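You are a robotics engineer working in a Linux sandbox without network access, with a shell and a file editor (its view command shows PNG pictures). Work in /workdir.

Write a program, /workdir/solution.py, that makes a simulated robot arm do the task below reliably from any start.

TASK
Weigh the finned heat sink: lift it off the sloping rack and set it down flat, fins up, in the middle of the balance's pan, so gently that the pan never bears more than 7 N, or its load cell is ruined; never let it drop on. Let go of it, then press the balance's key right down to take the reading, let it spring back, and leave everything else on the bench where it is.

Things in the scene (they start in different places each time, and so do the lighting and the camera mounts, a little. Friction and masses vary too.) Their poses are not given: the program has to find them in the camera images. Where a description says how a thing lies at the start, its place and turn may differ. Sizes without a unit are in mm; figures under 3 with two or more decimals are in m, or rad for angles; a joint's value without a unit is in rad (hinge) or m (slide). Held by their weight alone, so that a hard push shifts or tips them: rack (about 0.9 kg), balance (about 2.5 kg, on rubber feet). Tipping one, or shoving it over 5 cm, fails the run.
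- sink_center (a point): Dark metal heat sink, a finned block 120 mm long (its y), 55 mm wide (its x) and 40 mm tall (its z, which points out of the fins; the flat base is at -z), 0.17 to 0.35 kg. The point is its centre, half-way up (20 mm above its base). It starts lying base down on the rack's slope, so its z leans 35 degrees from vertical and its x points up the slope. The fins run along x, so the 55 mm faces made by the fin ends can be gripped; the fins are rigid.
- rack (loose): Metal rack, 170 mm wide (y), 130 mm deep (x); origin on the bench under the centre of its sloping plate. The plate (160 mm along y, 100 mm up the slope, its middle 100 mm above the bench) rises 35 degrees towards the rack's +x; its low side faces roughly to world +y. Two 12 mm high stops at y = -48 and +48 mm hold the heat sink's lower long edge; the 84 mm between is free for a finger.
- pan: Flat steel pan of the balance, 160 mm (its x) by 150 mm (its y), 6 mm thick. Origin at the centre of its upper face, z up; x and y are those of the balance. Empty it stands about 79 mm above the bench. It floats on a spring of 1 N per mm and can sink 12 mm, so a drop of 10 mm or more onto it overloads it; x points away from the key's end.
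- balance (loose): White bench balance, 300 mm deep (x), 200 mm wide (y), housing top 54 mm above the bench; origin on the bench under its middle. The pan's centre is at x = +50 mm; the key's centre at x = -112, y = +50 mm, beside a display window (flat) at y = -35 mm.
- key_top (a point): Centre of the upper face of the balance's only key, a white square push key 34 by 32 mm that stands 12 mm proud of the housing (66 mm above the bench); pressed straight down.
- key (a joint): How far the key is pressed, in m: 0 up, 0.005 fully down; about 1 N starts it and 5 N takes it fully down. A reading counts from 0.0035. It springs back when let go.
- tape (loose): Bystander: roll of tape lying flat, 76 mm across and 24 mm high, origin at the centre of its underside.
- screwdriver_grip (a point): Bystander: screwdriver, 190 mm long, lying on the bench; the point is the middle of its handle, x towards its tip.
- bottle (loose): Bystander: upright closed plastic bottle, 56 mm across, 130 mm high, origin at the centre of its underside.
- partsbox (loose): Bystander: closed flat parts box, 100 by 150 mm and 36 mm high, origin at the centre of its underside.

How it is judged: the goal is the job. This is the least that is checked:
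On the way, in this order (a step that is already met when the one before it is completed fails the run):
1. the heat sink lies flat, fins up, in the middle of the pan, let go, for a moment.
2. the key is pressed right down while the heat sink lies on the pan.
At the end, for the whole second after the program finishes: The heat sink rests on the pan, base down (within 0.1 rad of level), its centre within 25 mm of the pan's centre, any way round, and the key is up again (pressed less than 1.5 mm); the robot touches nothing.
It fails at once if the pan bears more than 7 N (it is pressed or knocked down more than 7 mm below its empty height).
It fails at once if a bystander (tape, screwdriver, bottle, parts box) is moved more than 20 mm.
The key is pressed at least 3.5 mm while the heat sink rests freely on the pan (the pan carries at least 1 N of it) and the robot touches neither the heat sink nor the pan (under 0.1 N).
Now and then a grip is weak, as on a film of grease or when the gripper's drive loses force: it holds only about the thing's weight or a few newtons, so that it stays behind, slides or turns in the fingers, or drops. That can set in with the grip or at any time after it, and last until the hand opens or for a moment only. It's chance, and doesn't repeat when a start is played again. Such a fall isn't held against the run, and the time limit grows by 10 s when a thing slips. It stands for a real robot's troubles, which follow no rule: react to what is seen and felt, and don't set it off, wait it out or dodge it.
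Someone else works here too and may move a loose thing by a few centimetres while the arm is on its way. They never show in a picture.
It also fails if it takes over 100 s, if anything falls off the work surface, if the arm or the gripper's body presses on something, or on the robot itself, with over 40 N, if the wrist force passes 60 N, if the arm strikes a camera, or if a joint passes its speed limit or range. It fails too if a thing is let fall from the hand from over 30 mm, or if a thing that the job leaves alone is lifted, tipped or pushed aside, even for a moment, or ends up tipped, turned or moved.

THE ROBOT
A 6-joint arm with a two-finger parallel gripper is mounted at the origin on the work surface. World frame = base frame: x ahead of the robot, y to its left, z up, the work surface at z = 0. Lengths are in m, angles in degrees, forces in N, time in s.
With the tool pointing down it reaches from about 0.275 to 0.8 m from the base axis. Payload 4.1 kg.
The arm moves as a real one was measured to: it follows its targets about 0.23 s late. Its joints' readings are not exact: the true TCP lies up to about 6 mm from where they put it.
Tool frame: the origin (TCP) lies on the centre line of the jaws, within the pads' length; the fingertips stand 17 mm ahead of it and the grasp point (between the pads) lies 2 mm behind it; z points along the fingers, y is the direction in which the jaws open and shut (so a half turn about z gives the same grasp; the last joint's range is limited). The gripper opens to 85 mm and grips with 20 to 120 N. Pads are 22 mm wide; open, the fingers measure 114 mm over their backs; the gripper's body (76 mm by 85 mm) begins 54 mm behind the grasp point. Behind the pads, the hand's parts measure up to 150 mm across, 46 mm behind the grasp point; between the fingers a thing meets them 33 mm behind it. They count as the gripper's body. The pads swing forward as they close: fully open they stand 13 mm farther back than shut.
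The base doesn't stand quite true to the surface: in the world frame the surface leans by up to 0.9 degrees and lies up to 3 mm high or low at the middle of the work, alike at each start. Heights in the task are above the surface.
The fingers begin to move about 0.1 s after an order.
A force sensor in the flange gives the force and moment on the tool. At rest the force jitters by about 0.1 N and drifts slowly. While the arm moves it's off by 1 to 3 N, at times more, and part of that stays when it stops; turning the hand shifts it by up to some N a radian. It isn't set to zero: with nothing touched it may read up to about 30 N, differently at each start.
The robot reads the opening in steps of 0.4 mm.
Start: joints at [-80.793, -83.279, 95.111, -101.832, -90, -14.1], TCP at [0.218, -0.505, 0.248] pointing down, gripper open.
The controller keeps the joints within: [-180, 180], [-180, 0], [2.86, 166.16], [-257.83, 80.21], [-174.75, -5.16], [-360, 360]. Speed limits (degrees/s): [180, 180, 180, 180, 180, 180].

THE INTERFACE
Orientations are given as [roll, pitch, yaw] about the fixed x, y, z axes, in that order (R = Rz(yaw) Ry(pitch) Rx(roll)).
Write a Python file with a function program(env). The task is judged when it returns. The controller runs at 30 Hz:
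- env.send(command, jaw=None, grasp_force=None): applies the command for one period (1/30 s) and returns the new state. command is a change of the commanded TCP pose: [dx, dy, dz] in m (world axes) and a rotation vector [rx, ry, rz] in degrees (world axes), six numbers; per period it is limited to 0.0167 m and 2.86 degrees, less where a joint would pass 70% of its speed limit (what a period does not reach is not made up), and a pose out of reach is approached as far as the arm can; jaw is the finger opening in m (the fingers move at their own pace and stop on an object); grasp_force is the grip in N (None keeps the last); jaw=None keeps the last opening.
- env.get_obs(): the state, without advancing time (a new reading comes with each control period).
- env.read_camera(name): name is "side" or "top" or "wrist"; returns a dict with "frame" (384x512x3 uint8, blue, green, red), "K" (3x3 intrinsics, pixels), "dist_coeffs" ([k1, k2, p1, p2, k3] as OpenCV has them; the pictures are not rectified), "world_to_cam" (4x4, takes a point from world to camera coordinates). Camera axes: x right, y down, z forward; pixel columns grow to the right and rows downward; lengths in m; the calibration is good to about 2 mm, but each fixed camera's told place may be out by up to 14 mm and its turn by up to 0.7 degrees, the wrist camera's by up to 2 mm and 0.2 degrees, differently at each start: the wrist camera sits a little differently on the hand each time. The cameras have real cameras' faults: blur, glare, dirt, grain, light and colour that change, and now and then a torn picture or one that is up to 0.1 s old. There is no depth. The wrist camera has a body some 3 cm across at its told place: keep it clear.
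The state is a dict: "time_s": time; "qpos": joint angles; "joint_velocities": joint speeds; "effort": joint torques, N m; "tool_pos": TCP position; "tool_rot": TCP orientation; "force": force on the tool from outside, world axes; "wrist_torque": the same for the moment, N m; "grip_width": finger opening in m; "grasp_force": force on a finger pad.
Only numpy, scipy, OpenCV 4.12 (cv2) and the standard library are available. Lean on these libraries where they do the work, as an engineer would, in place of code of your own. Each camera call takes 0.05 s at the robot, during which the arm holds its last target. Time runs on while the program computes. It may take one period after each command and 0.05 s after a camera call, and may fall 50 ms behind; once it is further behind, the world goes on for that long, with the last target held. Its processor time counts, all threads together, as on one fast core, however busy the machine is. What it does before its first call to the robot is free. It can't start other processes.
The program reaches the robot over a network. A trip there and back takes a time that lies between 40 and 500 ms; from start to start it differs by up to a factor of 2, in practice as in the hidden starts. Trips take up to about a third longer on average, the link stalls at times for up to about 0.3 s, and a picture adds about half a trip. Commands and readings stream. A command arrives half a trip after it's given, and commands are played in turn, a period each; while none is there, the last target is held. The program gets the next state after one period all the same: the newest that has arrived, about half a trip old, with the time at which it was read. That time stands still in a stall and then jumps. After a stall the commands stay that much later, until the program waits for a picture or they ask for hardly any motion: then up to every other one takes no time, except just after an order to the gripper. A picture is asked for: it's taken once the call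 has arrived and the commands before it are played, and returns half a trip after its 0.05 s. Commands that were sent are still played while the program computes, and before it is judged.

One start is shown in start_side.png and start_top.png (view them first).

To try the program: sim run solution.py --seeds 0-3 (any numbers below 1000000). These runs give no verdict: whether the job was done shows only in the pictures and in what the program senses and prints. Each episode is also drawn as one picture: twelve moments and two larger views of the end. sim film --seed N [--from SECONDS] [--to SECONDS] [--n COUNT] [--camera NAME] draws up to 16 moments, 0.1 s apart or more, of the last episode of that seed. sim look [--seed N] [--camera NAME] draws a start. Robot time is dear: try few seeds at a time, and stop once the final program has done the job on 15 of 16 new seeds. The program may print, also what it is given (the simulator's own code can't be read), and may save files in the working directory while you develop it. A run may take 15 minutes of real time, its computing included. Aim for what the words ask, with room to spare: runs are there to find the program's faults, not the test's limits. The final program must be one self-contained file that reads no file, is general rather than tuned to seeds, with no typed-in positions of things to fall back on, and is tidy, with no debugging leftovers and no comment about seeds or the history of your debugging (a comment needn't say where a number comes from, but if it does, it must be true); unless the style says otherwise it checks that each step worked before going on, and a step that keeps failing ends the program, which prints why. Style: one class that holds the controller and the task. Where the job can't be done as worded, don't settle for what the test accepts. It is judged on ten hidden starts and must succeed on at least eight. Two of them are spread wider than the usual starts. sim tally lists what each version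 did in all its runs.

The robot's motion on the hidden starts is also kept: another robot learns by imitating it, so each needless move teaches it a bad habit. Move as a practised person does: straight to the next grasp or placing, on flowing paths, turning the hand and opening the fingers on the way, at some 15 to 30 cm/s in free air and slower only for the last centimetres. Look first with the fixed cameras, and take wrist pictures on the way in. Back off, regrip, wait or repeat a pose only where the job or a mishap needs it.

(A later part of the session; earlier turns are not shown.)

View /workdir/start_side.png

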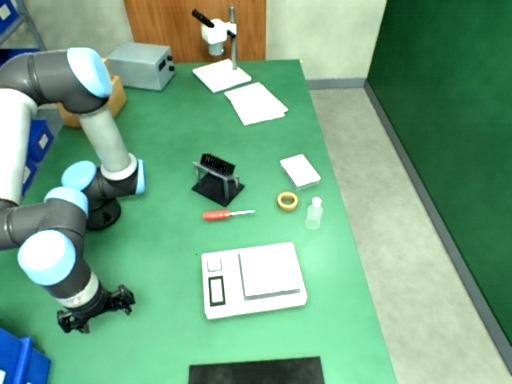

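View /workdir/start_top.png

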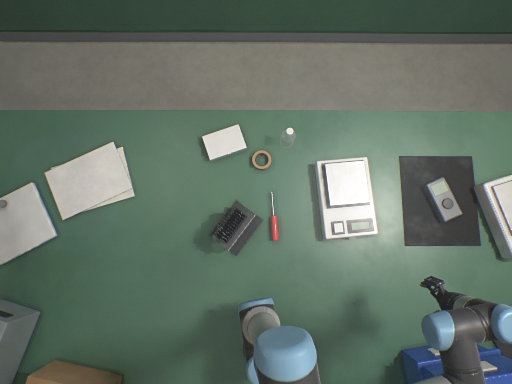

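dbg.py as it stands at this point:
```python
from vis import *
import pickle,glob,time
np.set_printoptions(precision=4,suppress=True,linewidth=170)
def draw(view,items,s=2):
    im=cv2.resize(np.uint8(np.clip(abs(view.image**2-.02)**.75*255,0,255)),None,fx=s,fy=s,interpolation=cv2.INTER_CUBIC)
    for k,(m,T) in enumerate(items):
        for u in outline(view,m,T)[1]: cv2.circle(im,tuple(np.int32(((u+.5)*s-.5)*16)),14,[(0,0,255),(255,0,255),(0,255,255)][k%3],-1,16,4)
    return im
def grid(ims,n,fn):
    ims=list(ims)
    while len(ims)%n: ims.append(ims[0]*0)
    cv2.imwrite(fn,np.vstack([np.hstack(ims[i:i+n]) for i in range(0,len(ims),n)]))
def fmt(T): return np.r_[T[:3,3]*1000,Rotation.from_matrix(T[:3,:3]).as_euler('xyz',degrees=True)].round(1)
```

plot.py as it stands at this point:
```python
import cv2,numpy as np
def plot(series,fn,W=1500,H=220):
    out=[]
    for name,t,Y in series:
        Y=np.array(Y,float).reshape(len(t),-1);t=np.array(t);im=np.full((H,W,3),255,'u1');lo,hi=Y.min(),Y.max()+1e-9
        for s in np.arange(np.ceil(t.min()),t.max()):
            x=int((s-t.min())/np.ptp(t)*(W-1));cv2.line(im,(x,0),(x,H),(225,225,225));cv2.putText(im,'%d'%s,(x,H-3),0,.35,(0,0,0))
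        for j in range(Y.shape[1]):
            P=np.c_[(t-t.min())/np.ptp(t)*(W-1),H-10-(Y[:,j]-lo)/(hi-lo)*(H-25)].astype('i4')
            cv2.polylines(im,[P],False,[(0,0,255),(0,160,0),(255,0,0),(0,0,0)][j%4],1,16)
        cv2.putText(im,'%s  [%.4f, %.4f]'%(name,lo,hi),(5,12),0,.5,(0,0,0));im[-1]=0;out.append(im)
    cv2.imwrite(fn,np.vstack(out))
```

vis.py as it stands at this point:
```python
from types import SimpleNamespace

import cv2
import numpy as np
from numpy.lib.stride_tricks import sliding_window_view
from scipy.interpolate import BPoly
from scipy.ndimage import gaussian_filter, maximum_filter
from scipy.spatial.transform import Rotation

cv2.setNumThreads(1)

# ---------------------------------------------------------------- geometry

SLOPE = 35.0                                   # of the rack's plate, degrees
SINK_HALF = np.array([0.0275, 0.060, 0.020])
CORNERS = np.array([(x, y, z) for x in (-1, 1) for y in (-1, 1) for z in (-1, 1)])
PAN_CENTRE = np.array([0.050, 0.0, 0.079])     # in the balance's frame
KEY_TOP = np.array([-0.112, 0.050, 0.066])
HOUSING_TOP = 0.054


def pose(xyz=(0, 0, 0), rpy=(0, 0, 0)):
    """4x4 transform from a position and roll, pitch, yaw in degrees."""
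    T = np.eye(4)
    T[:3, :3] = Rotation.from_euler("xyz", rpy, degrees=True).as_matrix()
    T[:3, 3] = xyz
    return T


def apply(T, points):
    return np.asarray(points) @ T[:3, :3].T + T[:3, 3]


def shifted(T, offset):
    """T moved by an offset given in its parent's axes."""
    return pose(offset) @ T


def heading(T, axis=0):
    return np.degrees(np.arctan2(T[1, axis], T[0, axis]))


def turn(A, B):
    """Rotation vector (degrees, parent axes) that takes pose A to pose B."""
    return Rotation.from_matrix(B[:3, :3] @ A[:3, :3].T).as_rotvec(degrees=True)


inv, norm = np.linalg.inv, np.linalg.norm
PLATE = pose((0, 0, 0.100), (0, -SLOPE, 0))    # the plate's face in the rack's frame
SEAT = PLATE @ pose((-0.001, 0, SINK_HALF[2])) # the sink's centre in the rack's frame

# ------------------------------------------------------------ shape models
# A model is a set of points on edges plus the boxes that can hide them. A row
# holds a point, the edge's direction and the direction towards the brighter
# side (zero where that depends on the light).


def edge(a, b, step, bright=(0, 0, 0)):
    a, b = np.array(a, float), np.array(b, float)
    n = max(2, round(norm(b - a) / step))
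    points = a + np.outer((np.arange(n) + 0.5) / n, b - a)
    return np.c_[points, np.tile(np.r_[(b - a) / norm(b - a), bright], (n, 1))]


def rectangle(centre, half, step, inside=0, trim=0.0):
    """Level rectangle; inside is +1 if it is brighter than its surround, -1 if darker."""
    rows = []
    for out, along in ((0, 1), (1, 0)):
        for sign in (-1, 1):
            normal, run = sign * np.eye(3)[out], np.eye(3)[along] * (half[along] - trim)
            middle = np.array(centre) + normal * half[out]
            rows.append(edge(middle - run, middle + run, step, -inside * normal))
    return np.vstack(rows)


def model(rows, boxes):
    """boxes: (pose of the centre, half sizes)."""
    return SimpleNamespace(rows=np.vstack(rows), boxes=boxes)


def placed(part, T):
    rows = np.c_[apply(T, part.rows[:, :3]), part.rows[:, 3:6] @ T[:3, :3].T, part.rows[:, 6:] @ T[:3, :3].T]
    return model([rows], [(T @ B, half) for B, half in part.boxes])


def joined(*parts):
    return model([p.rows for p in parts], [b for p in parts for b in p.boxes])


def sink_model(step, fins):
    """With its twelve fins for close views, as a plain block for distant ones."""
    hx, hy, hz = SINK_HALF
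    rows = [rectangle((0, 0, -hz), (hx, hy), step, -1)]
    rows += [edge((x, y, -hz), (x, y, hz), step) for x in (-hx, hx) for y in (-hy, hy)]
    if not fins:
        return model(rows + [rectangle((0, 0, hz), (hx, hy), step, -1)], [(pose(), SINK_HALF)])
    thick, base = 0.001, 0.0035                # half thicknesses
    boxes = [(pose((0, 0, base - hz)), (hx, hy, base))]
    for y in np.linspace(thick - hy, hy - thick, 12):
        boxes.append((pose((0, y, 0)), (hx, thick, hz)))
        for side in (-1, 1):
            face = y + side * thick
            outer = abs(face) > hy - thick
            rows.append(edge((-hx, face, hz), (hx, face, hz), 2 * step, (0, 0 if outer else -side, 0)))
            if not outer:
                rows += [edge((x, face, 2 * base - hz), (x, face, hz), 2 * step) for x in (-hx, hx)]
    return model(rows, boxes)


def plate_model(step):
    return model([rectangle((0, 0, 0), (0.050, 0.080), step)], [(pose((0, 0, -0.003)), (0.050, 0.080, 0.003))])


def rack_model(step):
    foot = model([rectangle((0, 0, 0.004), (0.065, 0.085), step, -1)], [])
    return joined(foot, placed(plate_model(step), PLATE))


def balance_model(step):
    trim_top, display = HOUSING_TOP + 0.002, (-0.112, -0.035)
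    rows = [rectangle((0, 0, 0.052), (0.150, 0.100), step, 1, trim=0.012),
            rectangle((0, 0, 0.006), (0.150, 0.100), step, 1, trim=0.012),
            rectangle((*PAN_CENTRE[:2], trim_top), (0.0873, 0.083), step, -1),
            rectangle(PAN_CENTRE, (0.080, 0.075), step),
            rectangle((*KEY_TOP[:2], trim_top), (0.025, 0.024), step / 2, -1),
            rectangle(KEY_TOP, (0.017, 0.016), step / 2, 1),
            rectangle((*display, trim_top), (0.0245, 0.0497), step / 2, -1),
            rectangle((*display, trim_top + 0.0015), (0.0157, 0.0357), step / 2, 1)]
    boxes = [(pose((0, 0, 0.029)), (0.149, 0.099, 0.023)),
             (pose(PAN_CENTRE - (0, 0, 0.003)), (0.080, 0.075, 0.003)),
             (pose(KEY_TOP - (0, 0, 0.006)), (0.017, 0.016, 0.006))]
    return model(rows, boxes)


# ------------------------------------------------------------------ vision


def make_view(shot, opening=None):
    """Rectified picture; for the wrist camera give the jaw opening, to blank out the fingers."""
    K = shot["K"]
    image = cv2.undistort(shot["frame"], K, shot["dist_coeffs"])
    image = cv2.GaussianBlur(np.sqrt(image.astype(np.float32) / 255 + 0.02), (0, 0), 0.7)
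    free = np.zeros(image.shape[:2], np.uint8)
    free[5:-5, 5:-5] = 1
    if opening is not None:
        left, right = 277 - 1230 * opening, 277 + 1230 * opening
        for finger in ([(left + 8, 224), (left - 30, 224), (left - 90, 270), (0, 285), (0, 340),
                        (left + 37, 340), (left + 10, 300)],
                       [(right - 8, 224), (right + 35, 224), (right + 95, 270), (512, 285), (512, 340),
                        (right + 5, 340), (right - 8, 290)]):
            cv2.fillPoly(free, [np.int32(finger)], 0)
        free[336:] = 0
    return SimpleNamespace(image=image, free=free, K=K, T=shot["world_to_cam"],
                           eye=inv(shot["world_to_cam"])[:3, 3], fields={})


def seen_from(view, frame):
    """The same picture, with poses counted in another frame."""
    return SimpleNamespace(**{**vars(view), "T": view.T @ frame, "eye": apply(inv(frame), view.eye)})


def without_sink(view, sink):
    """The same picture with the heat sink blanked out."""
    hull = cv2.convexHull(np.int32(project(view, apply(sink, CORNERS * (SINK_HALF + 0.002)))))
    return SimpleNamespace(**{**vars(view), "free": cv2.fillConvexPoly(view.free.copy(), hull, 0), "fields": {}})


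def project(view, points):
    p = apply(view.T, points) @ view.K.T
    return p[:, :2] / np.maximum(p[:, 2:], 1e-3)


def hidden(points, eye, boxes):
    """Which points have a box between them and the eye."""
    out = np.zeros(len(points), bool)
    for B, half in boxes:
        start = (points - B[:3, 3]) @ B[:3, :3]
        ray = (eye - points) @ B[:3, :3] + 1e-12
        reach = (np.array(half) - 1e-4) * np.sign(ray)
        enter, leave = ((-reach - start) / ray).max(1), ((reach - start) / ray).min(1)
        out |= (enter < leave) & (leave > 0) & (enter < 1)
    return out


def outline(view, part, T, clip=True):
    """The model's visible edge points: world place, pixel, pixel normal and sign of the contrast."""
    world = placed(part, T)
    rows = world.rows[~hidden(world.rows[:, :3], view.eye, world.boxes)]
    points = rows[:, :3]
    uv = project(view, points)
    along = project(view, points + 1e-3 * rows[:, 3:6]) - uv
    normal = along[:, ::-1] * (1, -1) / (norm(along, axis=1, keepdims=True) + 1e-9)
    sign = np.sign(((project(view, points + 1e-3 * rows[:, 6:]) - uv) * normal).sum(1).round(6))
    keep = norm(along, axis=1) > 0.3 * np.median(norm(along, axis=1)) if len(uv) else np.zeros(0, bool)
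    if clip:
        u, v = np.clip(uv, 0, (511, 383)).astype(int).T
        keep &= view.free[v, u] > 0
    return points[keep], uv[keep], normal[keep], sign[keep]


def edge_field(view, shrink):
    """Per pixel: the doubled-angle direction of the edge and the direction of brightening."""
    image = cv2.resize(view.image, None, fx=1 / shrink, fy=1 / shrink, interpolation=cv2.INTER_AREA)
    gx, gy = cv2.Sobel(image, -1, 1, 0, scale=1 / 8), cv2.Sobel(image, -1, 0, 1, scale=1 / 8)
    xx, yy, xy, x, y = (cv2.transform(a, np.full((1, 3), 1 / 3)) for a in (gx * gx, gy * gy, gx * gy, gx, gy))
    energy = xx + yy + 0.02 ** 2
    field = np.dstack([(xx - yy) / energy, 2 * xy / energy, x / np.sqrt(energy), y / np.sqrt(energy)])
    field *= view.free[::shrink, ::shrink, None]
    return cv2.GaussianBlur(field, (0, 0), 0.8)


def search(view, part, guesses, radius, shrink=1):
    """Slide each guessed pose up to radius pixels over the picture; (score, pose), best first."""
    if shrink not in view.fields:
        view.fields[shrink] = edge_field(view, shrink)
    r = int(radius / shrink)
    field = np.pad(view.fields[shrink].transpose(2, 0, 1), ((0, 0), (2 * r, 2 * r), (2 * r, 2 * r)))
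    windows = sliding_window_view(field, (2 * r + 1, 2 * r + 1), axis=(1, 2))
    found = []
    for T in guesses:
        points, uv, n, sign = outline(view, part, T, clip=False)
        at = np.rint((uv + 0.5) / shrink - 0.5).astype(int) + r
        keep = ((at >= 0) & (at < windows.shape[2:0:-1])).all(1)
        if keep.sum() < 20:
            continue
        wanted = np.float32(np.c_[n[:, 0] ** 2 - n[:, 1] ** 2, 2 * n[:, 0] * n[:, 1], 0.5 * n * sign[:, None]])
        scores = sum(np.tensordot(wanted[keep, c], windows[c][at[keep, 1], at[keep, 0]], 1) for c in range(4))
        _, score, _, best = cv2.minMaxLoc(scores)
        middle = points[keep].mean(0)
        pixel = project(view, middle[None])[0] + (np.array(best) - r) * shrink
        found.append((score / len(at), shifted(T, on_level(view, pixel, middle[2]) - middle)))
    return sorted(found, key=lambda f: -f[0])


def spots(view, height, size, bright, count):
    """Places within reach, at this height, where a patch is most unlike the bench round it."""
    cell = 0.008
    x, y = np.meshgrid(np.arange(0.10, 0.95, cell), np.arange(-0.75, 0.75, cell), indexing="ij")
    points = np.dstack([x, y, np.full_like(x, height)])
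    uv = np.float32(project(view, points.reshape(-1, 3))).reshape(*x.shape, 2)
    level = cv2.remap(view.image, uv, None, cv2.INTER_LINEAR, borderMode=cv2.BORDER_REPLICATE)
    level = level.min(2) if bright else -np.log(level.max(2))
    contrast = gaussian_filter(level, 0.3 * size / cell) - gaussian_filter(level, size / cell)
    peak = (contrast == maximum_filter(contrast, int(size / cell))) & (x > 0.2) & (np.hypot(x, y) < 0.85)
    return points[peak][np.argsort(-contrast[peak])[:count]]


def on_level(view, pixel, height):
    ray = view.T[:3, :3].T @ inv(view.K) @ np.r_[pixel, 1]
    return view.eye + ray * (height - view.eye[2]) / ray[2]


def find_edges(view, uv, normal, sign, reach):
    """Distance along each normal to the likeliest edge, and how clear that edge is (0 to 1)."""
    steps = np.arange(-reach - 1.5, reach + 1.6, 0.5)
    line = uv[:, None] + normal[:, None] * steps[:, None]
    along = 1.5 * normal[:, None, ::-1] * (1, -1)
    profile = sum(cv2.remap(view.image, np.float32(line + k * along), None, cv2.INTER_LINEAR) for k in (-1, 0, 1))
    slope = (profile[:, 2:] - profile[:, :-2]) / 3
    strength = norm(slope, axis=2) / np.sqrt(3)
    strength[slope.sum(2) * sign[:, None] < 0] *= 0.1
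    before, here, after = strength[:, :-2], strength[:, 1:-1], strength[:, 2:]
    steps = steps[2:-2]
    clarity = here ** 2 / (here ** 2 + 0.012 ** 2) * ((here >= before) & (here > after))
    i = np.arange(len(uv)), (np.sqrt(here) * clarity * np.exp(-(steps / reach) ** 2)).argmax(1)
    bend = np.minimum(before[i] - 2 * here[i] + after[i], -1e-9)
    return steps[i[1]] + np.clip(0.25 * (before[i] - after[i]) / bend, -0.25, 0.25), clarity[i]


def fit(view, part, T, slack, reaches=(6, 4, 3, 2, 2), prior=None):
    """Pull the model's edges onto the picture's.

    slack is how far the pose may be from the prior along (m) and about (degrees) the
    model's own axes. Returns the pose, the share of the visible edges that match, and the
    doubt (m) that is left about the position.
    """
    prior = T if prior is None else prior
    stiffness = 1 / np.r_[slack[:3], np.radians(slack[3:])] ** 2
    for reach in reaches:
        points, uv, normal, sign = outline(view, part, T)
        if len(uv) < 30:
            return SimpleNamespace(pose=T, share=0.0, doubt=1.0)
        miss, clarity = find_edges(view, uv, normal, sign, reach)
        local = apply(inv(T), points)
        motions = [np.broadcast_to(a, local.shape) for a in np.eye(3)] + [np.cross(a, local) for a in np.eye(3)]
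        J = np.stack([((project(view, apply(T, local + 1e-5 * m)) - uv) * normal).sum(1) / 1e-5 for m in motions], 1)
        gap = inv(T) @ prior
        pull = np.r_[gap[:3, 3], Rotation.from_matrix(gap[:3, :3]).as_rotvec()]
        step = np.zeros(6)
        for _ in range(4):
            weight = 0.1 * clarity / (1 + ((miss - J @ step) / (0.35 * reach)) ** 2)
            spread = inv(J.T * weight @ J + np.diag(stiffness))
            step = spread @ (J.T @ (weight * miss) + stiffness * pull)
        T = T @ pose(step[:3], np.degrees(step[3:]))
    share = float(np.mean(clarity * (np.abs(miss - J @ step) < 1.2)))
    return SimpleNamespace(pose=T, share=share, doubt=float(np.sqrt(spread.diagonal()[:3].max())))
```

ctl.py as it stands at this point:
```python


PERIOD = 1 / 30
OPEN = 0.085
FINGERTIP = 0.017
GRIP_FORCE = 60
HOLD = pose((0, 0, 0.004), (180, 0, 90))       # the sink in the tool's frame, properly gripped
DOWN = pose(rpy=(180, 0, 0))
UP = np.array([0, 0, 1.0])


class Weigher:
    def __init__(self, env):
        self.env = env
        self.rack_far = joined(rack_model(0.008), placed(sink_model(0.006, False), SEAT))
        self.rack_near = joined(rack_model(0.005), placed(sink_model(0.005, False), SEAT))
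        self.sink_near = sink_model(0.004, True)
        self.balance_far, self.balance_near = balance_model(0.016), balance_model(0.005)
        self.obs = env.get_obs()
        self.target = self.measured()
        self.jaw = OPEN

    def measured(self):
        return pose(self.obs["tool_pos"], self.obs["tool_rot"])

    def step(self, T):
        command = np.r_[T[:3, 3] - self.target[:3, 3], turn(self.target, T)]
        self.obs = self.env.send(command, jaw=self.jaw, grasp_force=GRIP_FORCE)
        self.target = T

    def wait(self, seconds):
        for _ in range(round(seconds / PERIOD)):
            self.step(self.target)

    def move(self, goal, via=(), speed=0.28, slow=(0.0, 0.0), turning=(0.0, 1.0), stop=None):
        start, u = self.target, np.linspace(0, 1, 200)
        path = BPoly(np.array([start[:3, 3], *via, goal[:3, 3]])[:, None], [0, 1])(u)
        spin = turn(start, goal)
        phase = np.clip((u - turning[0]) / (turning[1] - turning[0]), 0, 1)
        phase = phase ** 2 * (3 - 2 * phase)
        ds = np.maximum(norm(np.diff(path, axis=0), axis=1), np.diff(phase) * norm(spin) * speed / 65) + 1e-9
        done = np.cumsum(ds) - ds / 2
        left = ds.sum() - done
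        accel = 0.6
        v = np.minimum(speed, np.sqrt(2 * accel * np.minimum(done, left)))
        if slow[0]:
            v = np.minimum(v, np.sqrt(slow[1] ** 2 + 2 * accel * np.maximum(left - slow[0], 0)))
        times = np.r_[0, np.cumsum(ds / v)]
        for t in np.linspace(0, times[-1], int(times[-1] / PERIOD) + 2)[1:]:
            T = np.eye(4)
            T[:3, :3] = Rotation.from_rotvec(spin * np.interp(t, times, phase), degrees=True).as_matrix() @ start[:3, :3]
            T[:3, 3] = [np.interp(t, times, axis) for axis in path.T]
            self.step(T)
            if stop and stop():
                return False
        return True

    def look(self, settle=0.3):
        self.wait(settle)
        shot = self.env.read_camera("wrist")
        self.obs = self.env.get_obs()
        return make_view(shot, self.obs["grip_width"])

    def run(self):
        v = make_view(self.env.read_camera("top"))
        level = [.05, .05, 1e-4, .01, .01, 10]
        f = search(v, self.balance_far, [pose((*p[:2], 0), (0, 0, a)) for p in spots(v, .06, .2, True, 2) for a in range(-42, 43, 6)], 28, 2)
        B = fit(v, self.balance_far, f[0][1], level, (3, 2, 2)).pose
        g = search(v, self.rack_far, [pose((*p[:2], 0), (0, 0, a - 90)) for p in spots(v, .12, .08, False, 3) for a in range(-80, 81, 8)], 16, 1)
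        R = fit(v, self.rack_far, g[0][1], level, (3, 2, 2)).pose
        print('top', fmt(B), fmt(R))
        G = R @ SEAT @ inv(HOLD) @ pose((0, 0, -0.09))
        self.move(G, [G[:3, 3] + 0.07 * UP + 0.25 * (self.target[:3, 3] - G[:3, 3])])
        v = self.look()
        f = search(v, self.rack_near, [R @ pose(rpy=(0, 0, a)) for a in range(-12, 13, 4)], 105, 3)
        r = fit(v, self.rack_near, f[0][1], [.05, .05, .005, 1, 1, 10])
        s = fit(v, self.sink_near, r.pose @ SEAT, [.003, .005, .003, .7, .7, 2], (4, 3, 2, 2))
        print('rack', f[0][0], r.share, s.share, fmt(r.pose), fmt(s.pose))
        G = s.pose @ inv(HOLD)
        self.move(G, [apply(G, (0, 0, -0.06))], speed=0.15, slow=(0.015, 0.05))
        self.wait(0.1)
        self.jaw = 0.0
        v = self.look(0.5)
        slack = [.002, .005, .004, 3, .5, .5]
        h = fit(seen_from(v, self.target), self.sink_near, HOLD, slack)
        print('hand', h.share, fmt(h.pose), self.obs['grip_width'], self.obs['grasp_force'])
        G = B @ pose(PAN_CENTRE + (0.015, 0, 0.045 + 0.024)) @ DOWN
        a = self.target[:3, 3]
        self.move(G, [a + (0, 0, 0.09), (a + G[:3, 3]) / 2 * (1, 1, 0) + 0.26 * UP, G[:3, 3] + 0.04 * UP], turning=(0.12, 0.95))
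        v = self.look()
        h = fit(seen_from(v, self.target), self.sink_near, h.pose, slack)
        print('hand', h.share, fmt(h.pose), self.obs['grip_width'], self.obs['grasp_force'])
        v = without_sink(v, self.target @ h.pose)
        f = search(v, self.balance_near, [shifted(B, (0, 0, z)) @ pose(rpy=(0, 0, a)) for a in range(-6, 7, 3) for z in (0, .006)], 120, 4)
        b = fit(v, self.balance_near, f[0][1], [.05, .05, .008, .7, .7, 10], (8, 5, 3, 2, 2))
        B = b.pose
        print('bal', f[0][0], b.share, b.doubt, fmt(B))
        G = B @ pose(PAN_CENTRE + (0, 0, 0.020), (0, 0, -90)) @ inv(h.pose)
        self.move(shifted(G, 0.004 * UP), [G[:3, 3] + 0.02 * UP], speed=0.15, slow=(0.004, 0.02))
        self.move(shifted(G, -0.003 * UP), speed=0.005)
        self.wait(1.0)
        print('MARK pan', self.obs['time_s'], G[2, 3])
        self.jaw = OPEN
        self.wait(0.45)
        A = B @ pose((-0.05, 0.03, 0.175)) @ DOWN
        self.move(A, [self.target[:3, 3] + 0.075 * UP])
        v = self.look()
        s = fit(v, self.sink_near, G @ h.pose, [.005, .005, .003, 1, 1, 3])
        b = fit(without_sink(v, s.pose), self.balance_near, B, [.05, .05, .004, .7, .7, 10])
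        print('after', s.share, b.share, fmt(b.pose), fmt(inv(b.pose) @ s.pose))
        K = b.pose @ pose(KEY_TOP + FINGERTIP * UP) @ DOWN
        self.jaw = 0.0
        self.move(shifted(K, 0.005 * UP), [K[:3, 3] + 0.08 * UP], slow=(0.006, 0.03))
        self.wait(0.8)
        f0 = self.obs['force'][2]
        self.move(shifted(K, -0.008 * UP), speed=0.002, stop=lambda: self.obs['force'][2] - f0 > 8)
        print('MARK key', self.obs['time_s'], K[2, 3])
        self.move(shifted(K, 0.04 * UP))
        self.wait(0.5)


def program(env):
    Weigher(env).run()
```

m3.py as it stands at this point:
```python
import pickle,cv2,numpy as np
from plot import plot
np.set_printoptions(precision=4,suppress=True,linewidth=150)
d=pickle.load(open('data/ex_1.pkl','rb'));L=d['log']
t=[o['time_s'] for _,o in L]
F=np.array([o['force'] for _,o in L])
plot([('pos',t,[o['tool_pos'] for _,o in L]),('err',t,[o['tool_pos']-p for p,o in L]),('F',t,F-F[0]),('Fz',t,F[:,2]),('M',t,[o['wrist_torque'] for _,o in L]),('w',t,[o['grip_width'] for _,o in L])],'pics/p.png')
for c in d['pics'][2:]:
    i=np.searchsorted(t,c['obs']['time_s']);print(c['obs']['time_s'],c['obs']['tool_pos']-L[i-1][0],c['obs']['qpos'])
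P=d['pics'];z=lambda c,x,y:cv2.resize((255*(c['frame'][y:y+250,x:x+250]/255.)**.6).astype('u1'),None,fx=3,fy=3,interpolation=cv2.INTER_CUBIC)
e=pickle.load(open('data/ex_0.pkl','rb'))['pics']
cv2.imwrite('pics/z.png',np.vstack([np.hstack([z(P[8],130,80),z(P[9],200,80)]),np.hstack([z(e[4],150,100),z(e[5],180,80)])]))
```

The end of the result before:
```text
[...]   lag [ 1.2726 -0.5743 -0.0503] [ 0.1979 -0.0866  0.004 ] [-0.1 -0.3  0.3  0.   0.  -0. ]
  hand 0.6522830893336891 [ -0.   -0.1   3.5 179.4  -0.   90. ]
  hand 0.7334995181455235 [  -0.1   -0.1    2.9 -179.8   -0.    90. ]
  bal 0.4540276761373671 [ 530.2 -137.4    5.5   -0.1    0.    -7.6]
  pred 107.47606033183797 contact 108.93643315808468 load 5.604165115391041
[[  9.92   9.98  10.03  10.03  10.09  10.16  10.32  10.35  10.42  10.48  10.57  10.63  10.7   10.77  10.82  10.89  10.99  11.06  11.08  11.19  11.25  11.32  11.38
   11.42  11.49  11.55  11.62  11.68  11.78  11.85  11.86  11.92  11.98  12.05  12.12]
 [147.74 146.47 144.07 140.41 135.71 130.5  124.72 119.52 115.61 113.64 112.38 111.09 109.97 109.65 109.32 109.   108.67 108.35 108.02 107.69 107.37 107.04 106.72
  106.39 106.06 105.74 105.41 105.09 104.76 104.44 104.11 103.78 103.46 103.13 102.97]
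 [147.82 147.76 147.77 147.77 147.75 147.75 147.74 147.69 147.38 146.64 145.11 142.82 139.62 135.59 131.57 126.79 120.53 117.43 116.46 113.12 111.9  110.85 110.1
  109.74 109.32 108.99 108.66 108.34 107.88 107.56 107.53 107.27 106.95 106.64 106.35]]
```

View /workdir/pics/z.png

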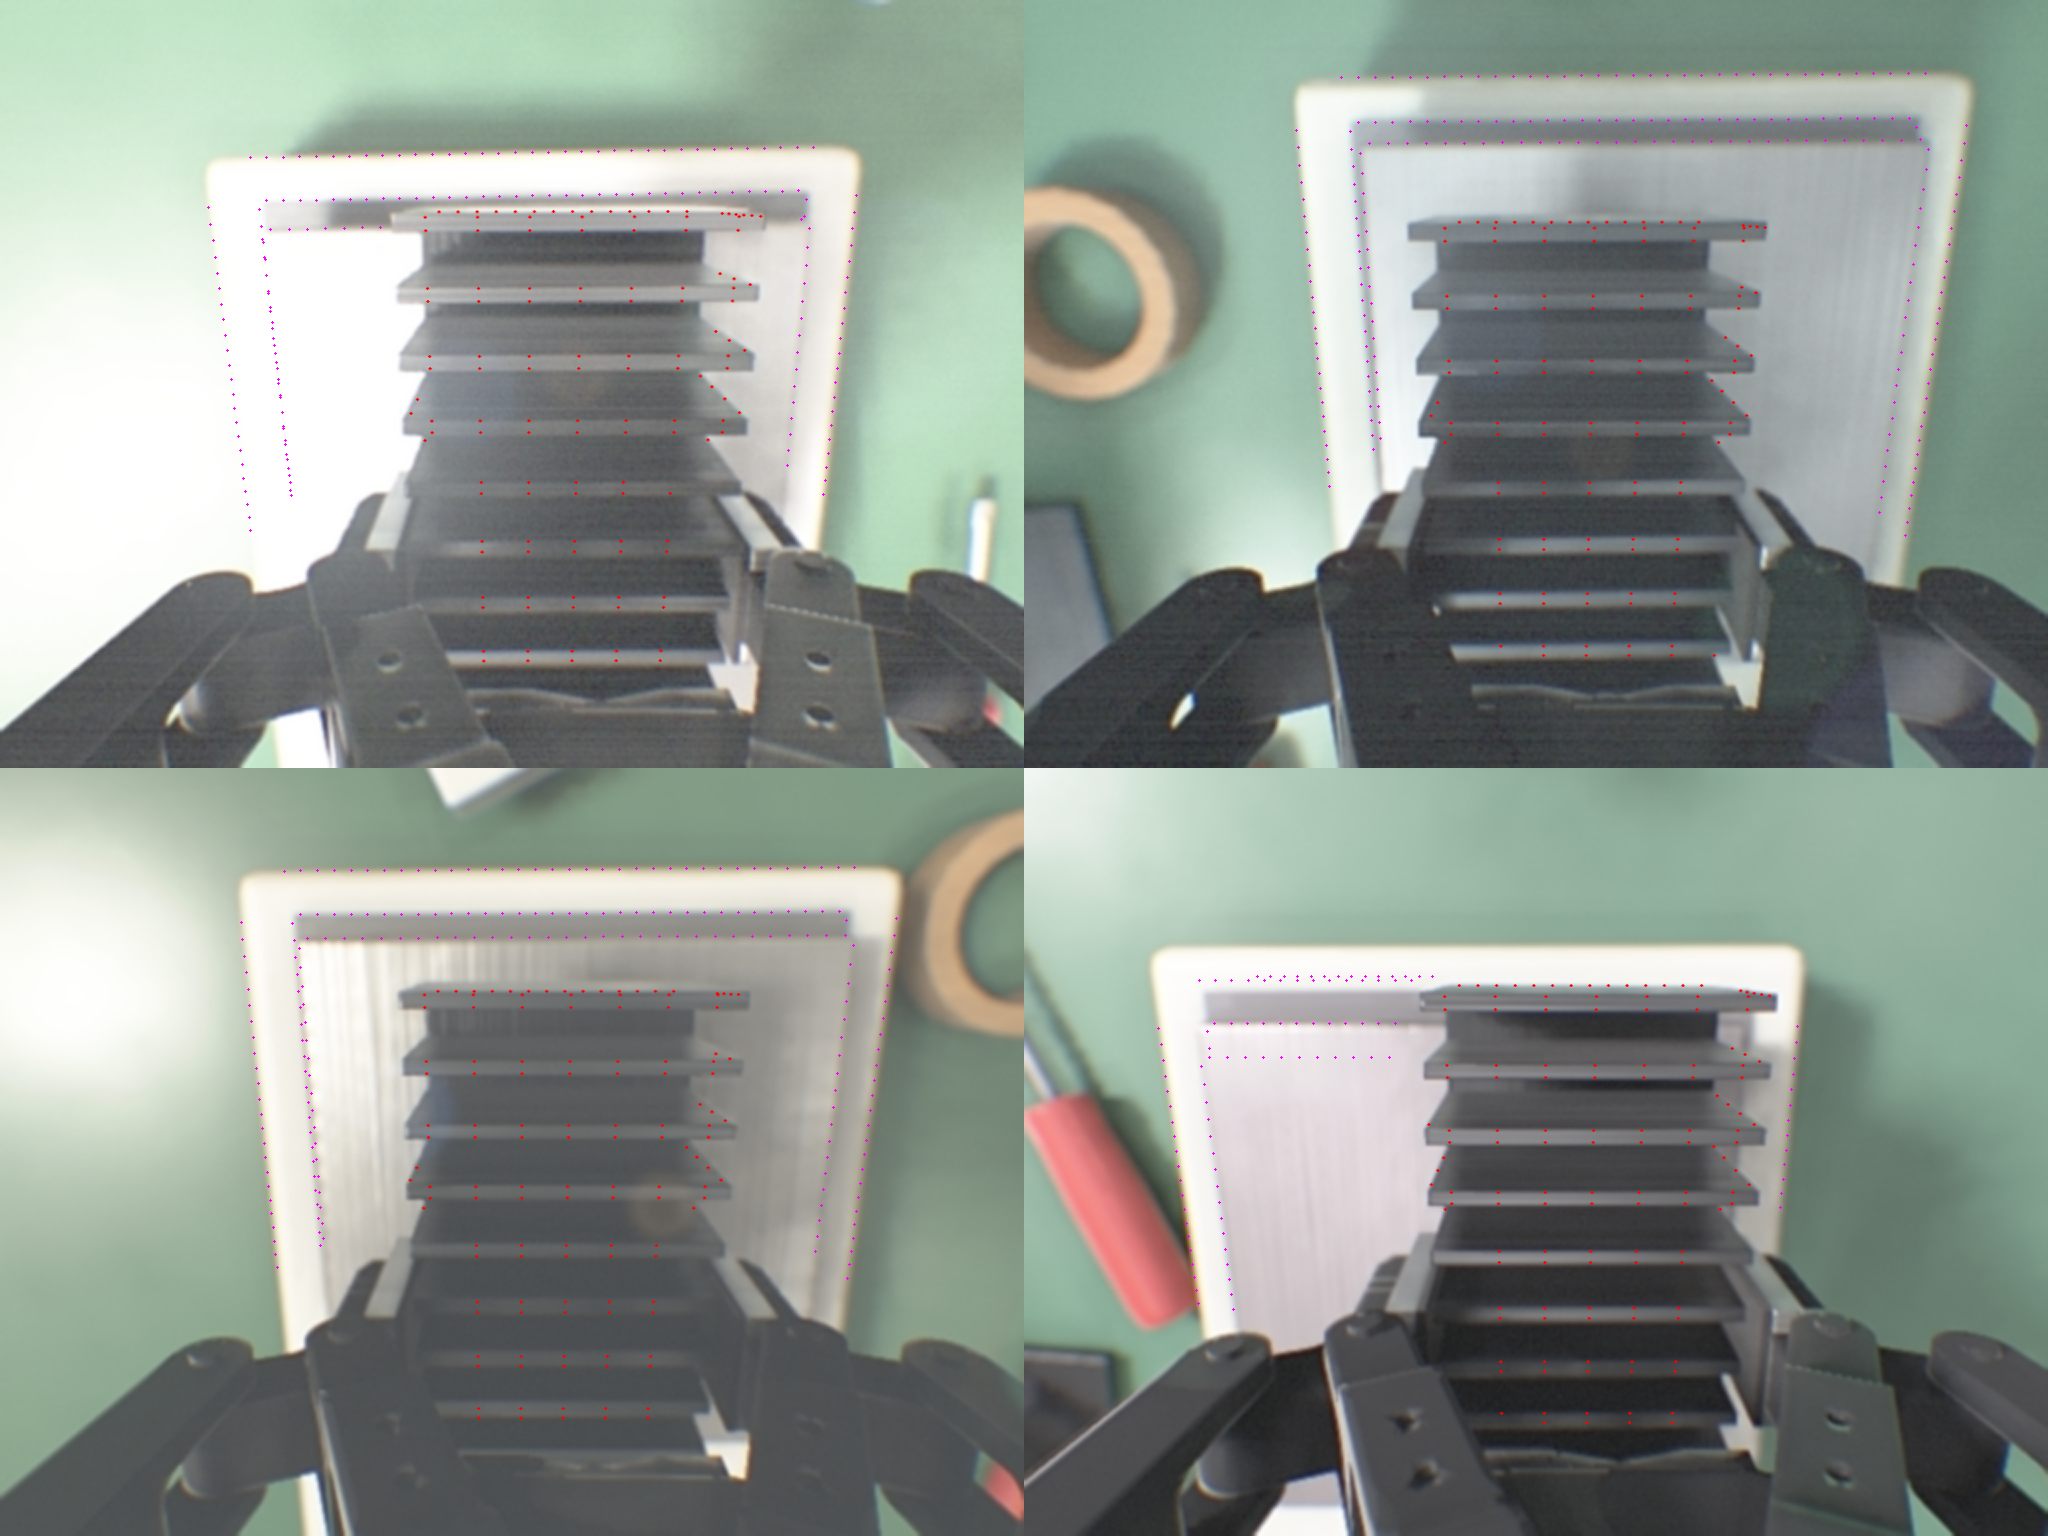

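```bash
cd /workdir; python3 - <<'E'
s=open('vis.py').read()
a=s.index('def sink_model');b=s.index('def plate_model')
s=s[:a]+'''def block_model(step):
    """The heat sink as it looks from afar: a dark block."""
    hx, hy, hz = SINK_HALF
    rows = [rectangle((0, 0, z), (hx, hy), step, -1) for z in (-hz, hz)]
    rows += [edge((x, y, -hz), (x, y, hz), step) for x in (-hx, hx) for y in (-hy, hy)]
    return model(rows, [(pose(), SINK_HALF)])


def sink_model(step, thick=0.00125, base=0.0035):
    """The heat sink with its twelve fins."""
    hx, hy, hz = SINK_HALF
    floor = 2 * base - hz
    rows = [rectangle((0, 0, -hz), (hx, hy), step, -1)]
    boxes = [(pose((0, 0, base - hz)), (hx, hy, base))]
    fins = np.linspace(thick - hy, hy - thick, 12)
    for y in fins:
        boxes.append((pose((0, y, 0)), (hx, thick, hz)))
        for side in (-1, 1):
            face, x = y + side * thick, side * hx
            outer = abs(face) > hy - thick
            rows.append(edge((-hx, face, hz), (hx, face, hz), 2 * step, (0, 0 if outer else -side, 0)))
            rows += [edge((end, face, floor), (end, face, hz), 1.5 * step) for end in (-hx, hx)]
            rows.append(edge((x, y - thick / 2, hz), (x, y + thick / 2, hz), step, (side, 0, 0)))
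            if y < fins[-1]:
                rows.append(edge((x, y + 0.002, floor), (x, y + 0.009, floor), step / 2, (side, 0, 0)))
    return model(rows, boxes)


'''+s[b:]
s=s.replace("0.3 * np.median","0.15 * np.median")
s+='''

def locate(view, part, guesses, radius, shrink, slack, tries=3, rough=None):
    """Search round the guesses, refine the best few distinct finds and keep the one that fits best."""
    rough, starts = rough or part, []
    for _, T in search(view, rough, guesses, radius, shrink):
        if len(starts) < tries and all(norm(T[:3, 3] - S[:3, 3]) > 0.005 or norm(turn(S, T)) > 7 for S in starts):
            starts.append(T)
    fits = [fit(view, part, T, slack, (2 * shrink, 1.3 * shrink + 1, 3, 2, 2)) for T in starts]
    return max(fits, key=lambda f: f.share, default=SimpleNamespace(pose=guesses[0], share=0.0, doubt=1.0))
'''
open('vis.py','w').write(s)
E
cat > v3.py <<'E'
from dbg import *
import sys
exec(open('ctl.py').read().split('class Weigher')[0])
c=pickle.load(open(sorted(glob.glob('data/cap*'))[0],'rb'));HE=c['wrist']['world_to_cam']@pose(c['obs']['tool_pos'],c['obs']['tool_rot'])
print(inv(HE),fmt(inv(HE)))
V=[]
for f in sys.argv[1:]:
    W=[p for p in pickle.load(open(f,'rb'))['pics'] if p['name']=='wrist']
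    for p in W[1:3]: V.append(seen_from(make_view(p,.054),inv(p['world_to_cam'])@HE))
for th in (.001,.00115,.0013):
  for ba in (.003,.0035,.004):
    SK=sink_model(.004,th,ba);t=time.process_time();H=[fit(v,SK,HOLD,[.002,.005,.004,3,.5,.5],(8,6,4,3,2,2)) for v in V]
    print(th,ba,round(np.mean([h.share for h in H]),3),np.array([fmt(h.pose)[2] for h in H]),np.array([fmt(h.pose)[3]%360-180 for h in H]),(time.process_time()-t)/8)
SK=sink_model(.004);grid([draw(v,[(SK,fit(v,SK,HOLD,[.002,.005,.004,3,.5,.5],(8,6,4,3,2,2)).pose)],3)[250:1050,480:1200] for v in V[1:7]],3,'pics/z.png')
E
python3 v3.py runs/6031636365.pkl runs/6028259334.pkl runs/6026440897.pkl runs/6027509768.pkl
```

View /workdir/pics/z.png

```text
[[ 0.0002 -0.9656 -0.2601  0.0657]
 [ 1.      0.0001  0.0006 -0.0095]
 [-0.0006 -0.2601  0.9656 -0.1273]
 [ 0.      0.      0.      1.    ]] [  65.7   -9.5 -127.3  -15.1    0.    90. ]
0.001 0.003 0.607 [-2.9 -2.5  1.2  1.8  2.9  3.9  3.3  1.4] [-1.2 -0.2 -1.3  0.2  0.6  0.4 -0.6 -0.1] 0.05514743475
0.001 0.0035 0.611 [-2.9 -2.4  1.2  1.8  2.9  4.   3.3  1.5] [-1.2 -0.3 -1.3  0.1  0.6  0.4 -0.6 -0.1] 0.05574929774999998
0.001 0.004 0.612 [-2.9 -2.6  1.3  1.7  3.1  3.9  3.4  1.6] [-1.1 -0.7 -1.6  0.1  0.6  0.3 -0.6 -0.1] 0.055438974124999985
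0.00115 0.003 0.665 [-3.  -2.4  1.6  1.8  2.8  4.2  3.1  1.8] [-1.4 -0.3 -1.2  0.2  0.4  0.4 -0.5 -0.1] 0.058893500125
0.00115 0.0035 0.678 [-3.  -2.4  1.5  1.8  2.9  4.2  3.1  1.8] [-1.4 -0.3 -1.1  0.2  0.4  0.4 -0.6 -0.1] 0.05713565787500002
0.00115 0.004 0.688 [-2.9 -2.4  1.7  1.8  2.9  4.3  3.2  2. ] [-1.5 -0.6 -1.6  0.2  0.4  0.3 -0.6  0. ] 0.05474464912499999
0.0013 0.003 0.716 [-2.8 -2.5  1.5  1.7  2.7  4.4  2.7  1.7] [-1.6 -0.6 -0.6  0.   0.3  0.2 -0.6 -0.3] 0.05324538550000002
0.0013 0.0035 0.72 [-2.8 -2.5  1.5  1.7  2.7  4.4  2.8  1.8] [-1.6 -0.6 -0.9  0.   0.3  0.3 -0.6 -0.3] 0.054802933499999984
0.0013 0.004 0.719 [-2.8 -2.5  1.6  1.7  2.7  4.4  2.8  1.7] [-1.6 -0.8 -1.6  0.   0.3  0.1 -0.6 -0.3] 0.049524001250000005
```

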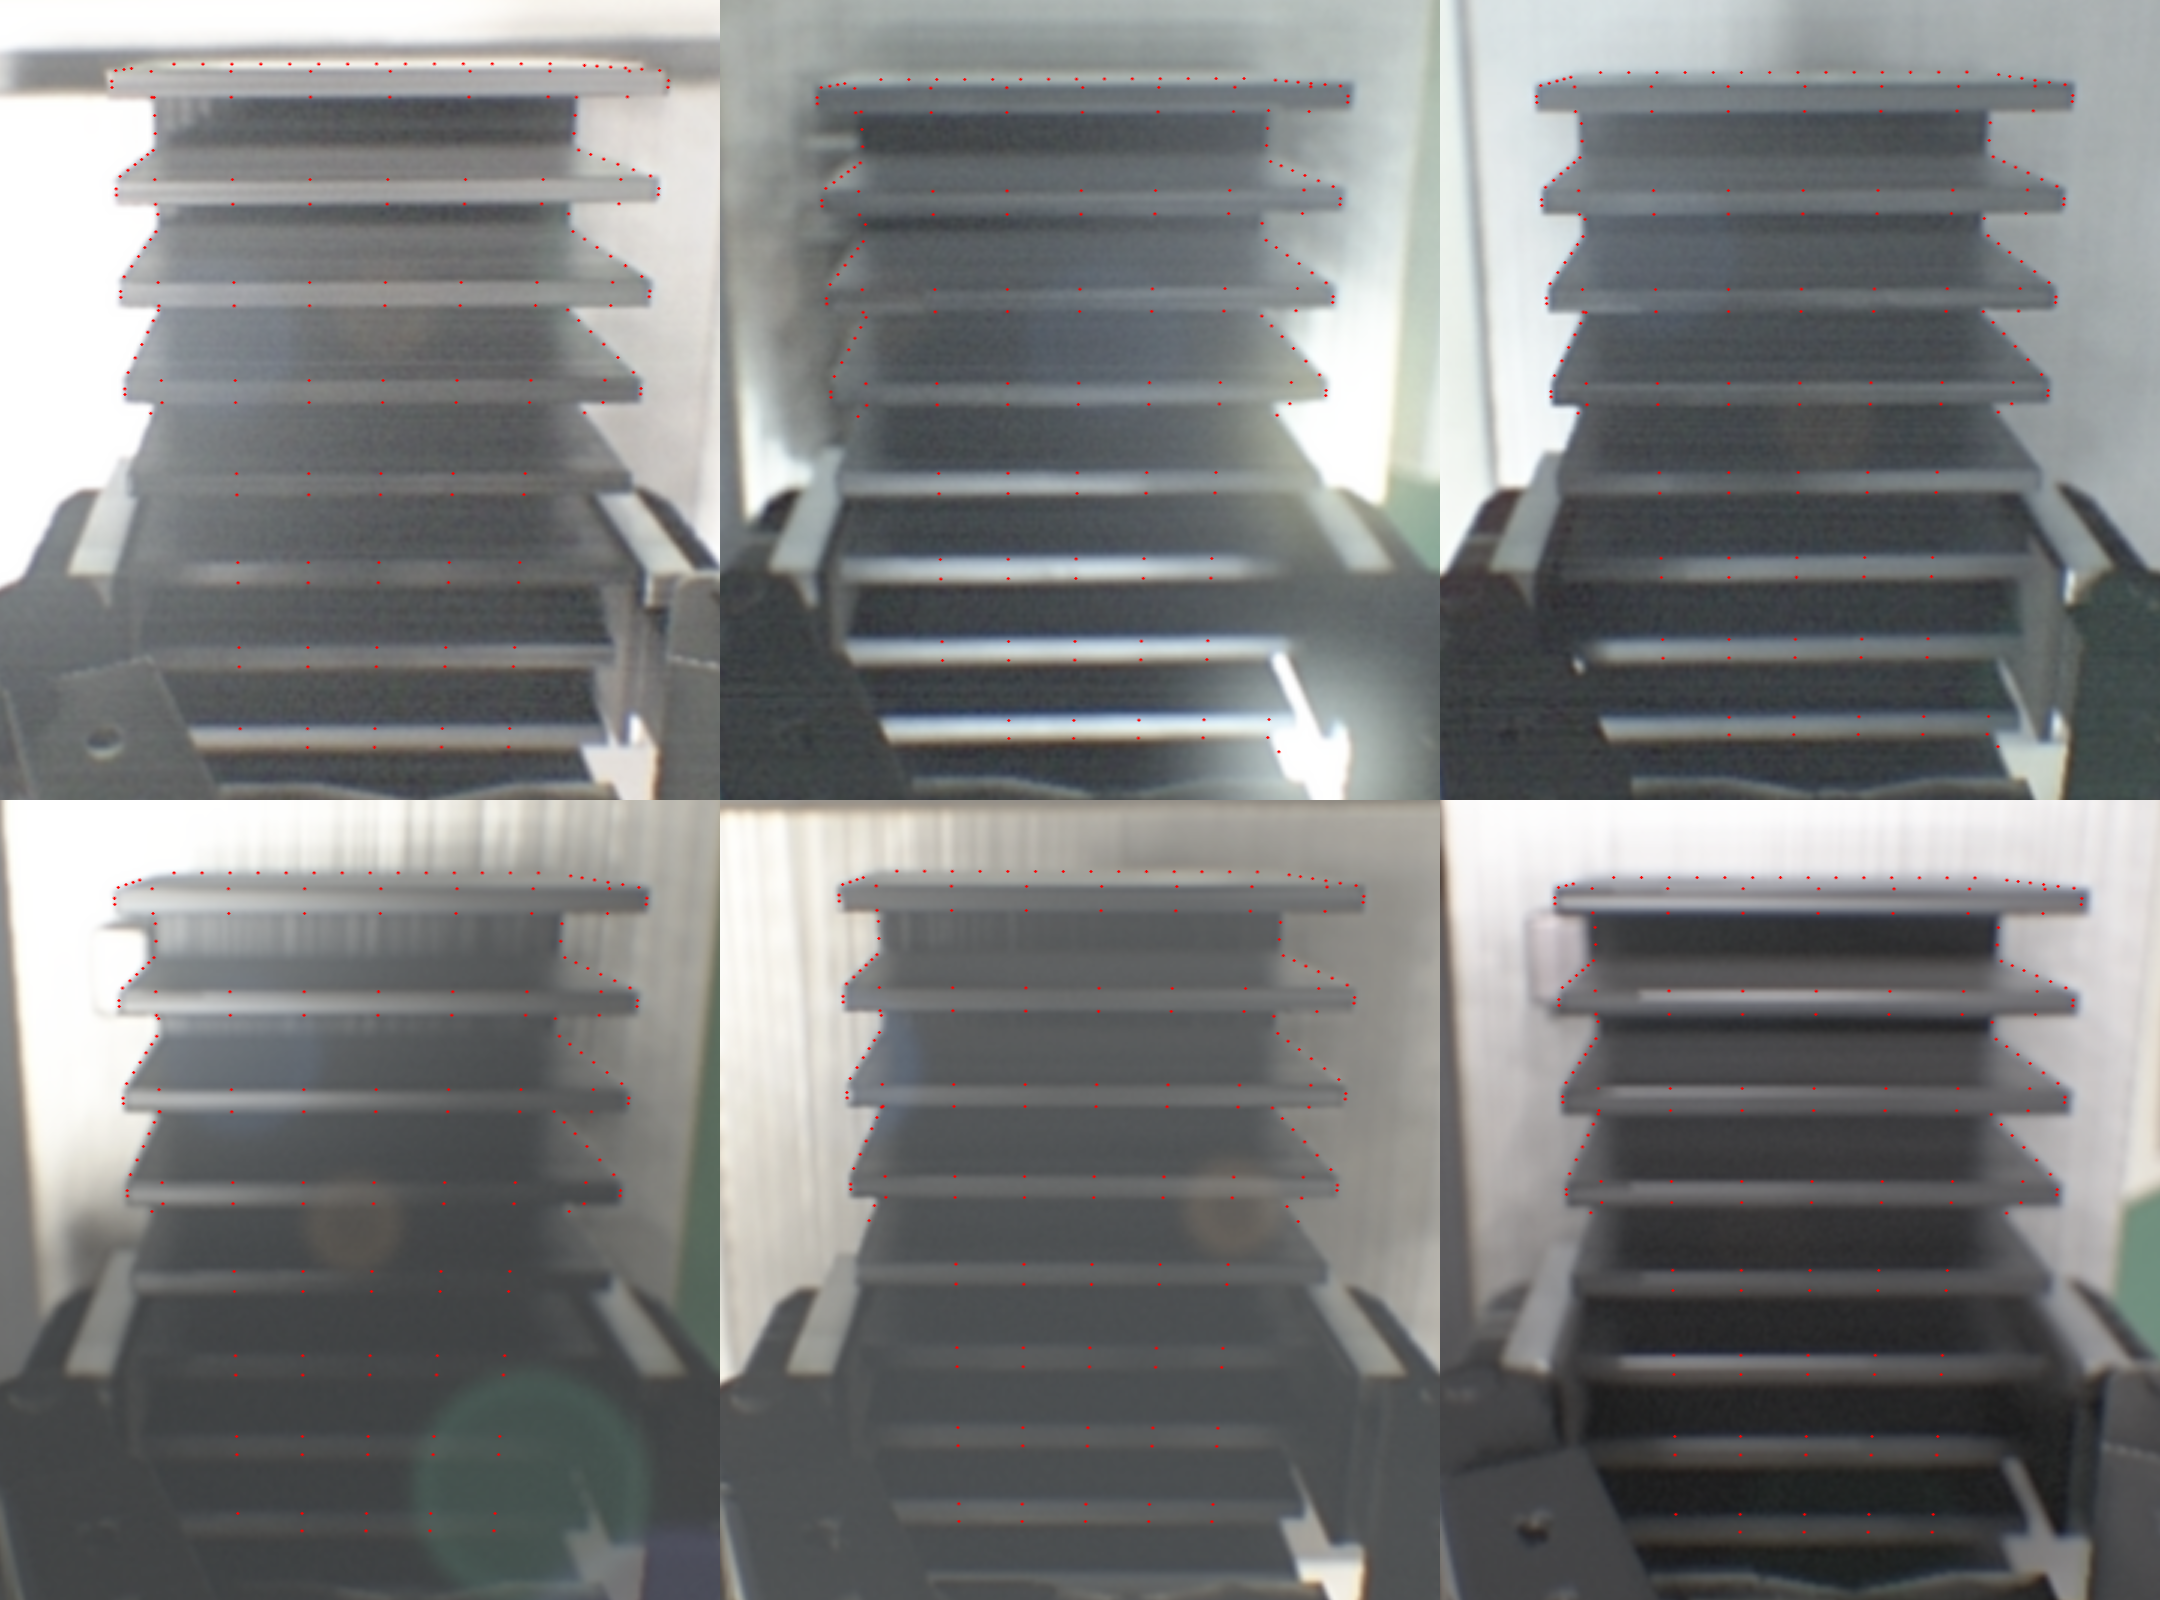

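```bash
cd /workdir; cat > v4.py <<'E'
from dbg import *
from plot import plot
S=[];X=[]
for f in sorted(glob.glob('runs/*')):
    d=pickle.load(open(f,'rb'));O=[o for _,_,o in d['log']];t=np.array([o['time_s'] for o in O]);F=np.array([o['force'] for o in O]);P=np.array([o['tool_pos'] for o in O]);w=np.array([norm(o['joint_velocities']) for o in O])
    W=[p for p in d['pics'] if p['name']=='wrist'];a,b=W[0]['i'],W[2]['i']
    S+=[('F',t[a:b],F[a:b]-F[a+5]),('w, gf',t[a:b],[(o['grip_width']*1e3,o['grasp_force']) for o in O[a:b]])]
    dF=F[4:,2]-F[:-4,2];X.append(np.c_[w[2:-2],dF])
X=np.vstack(X)
for lo,hi in ((0,.3),(.3,1),(1,2),(2,5),(5,10),(10,20),(20,99)):
    m=(X[:,0]>lo)&(X[:,0]<=hi);print(lo,hi,m.sum(),np.median(abs(X[m,1])).round(2))
plot(S,'pics/p.png',H=160)
E
python3 v4.py
```

View /workdir/pics/p.png

```text
0 0.3 550 0.14
0.3 1 803 0.25
1 2 63 0.48
2 5 88 0.39
5 10 93 0.41
10 20 197 0.46
20 99 631 0.66
```

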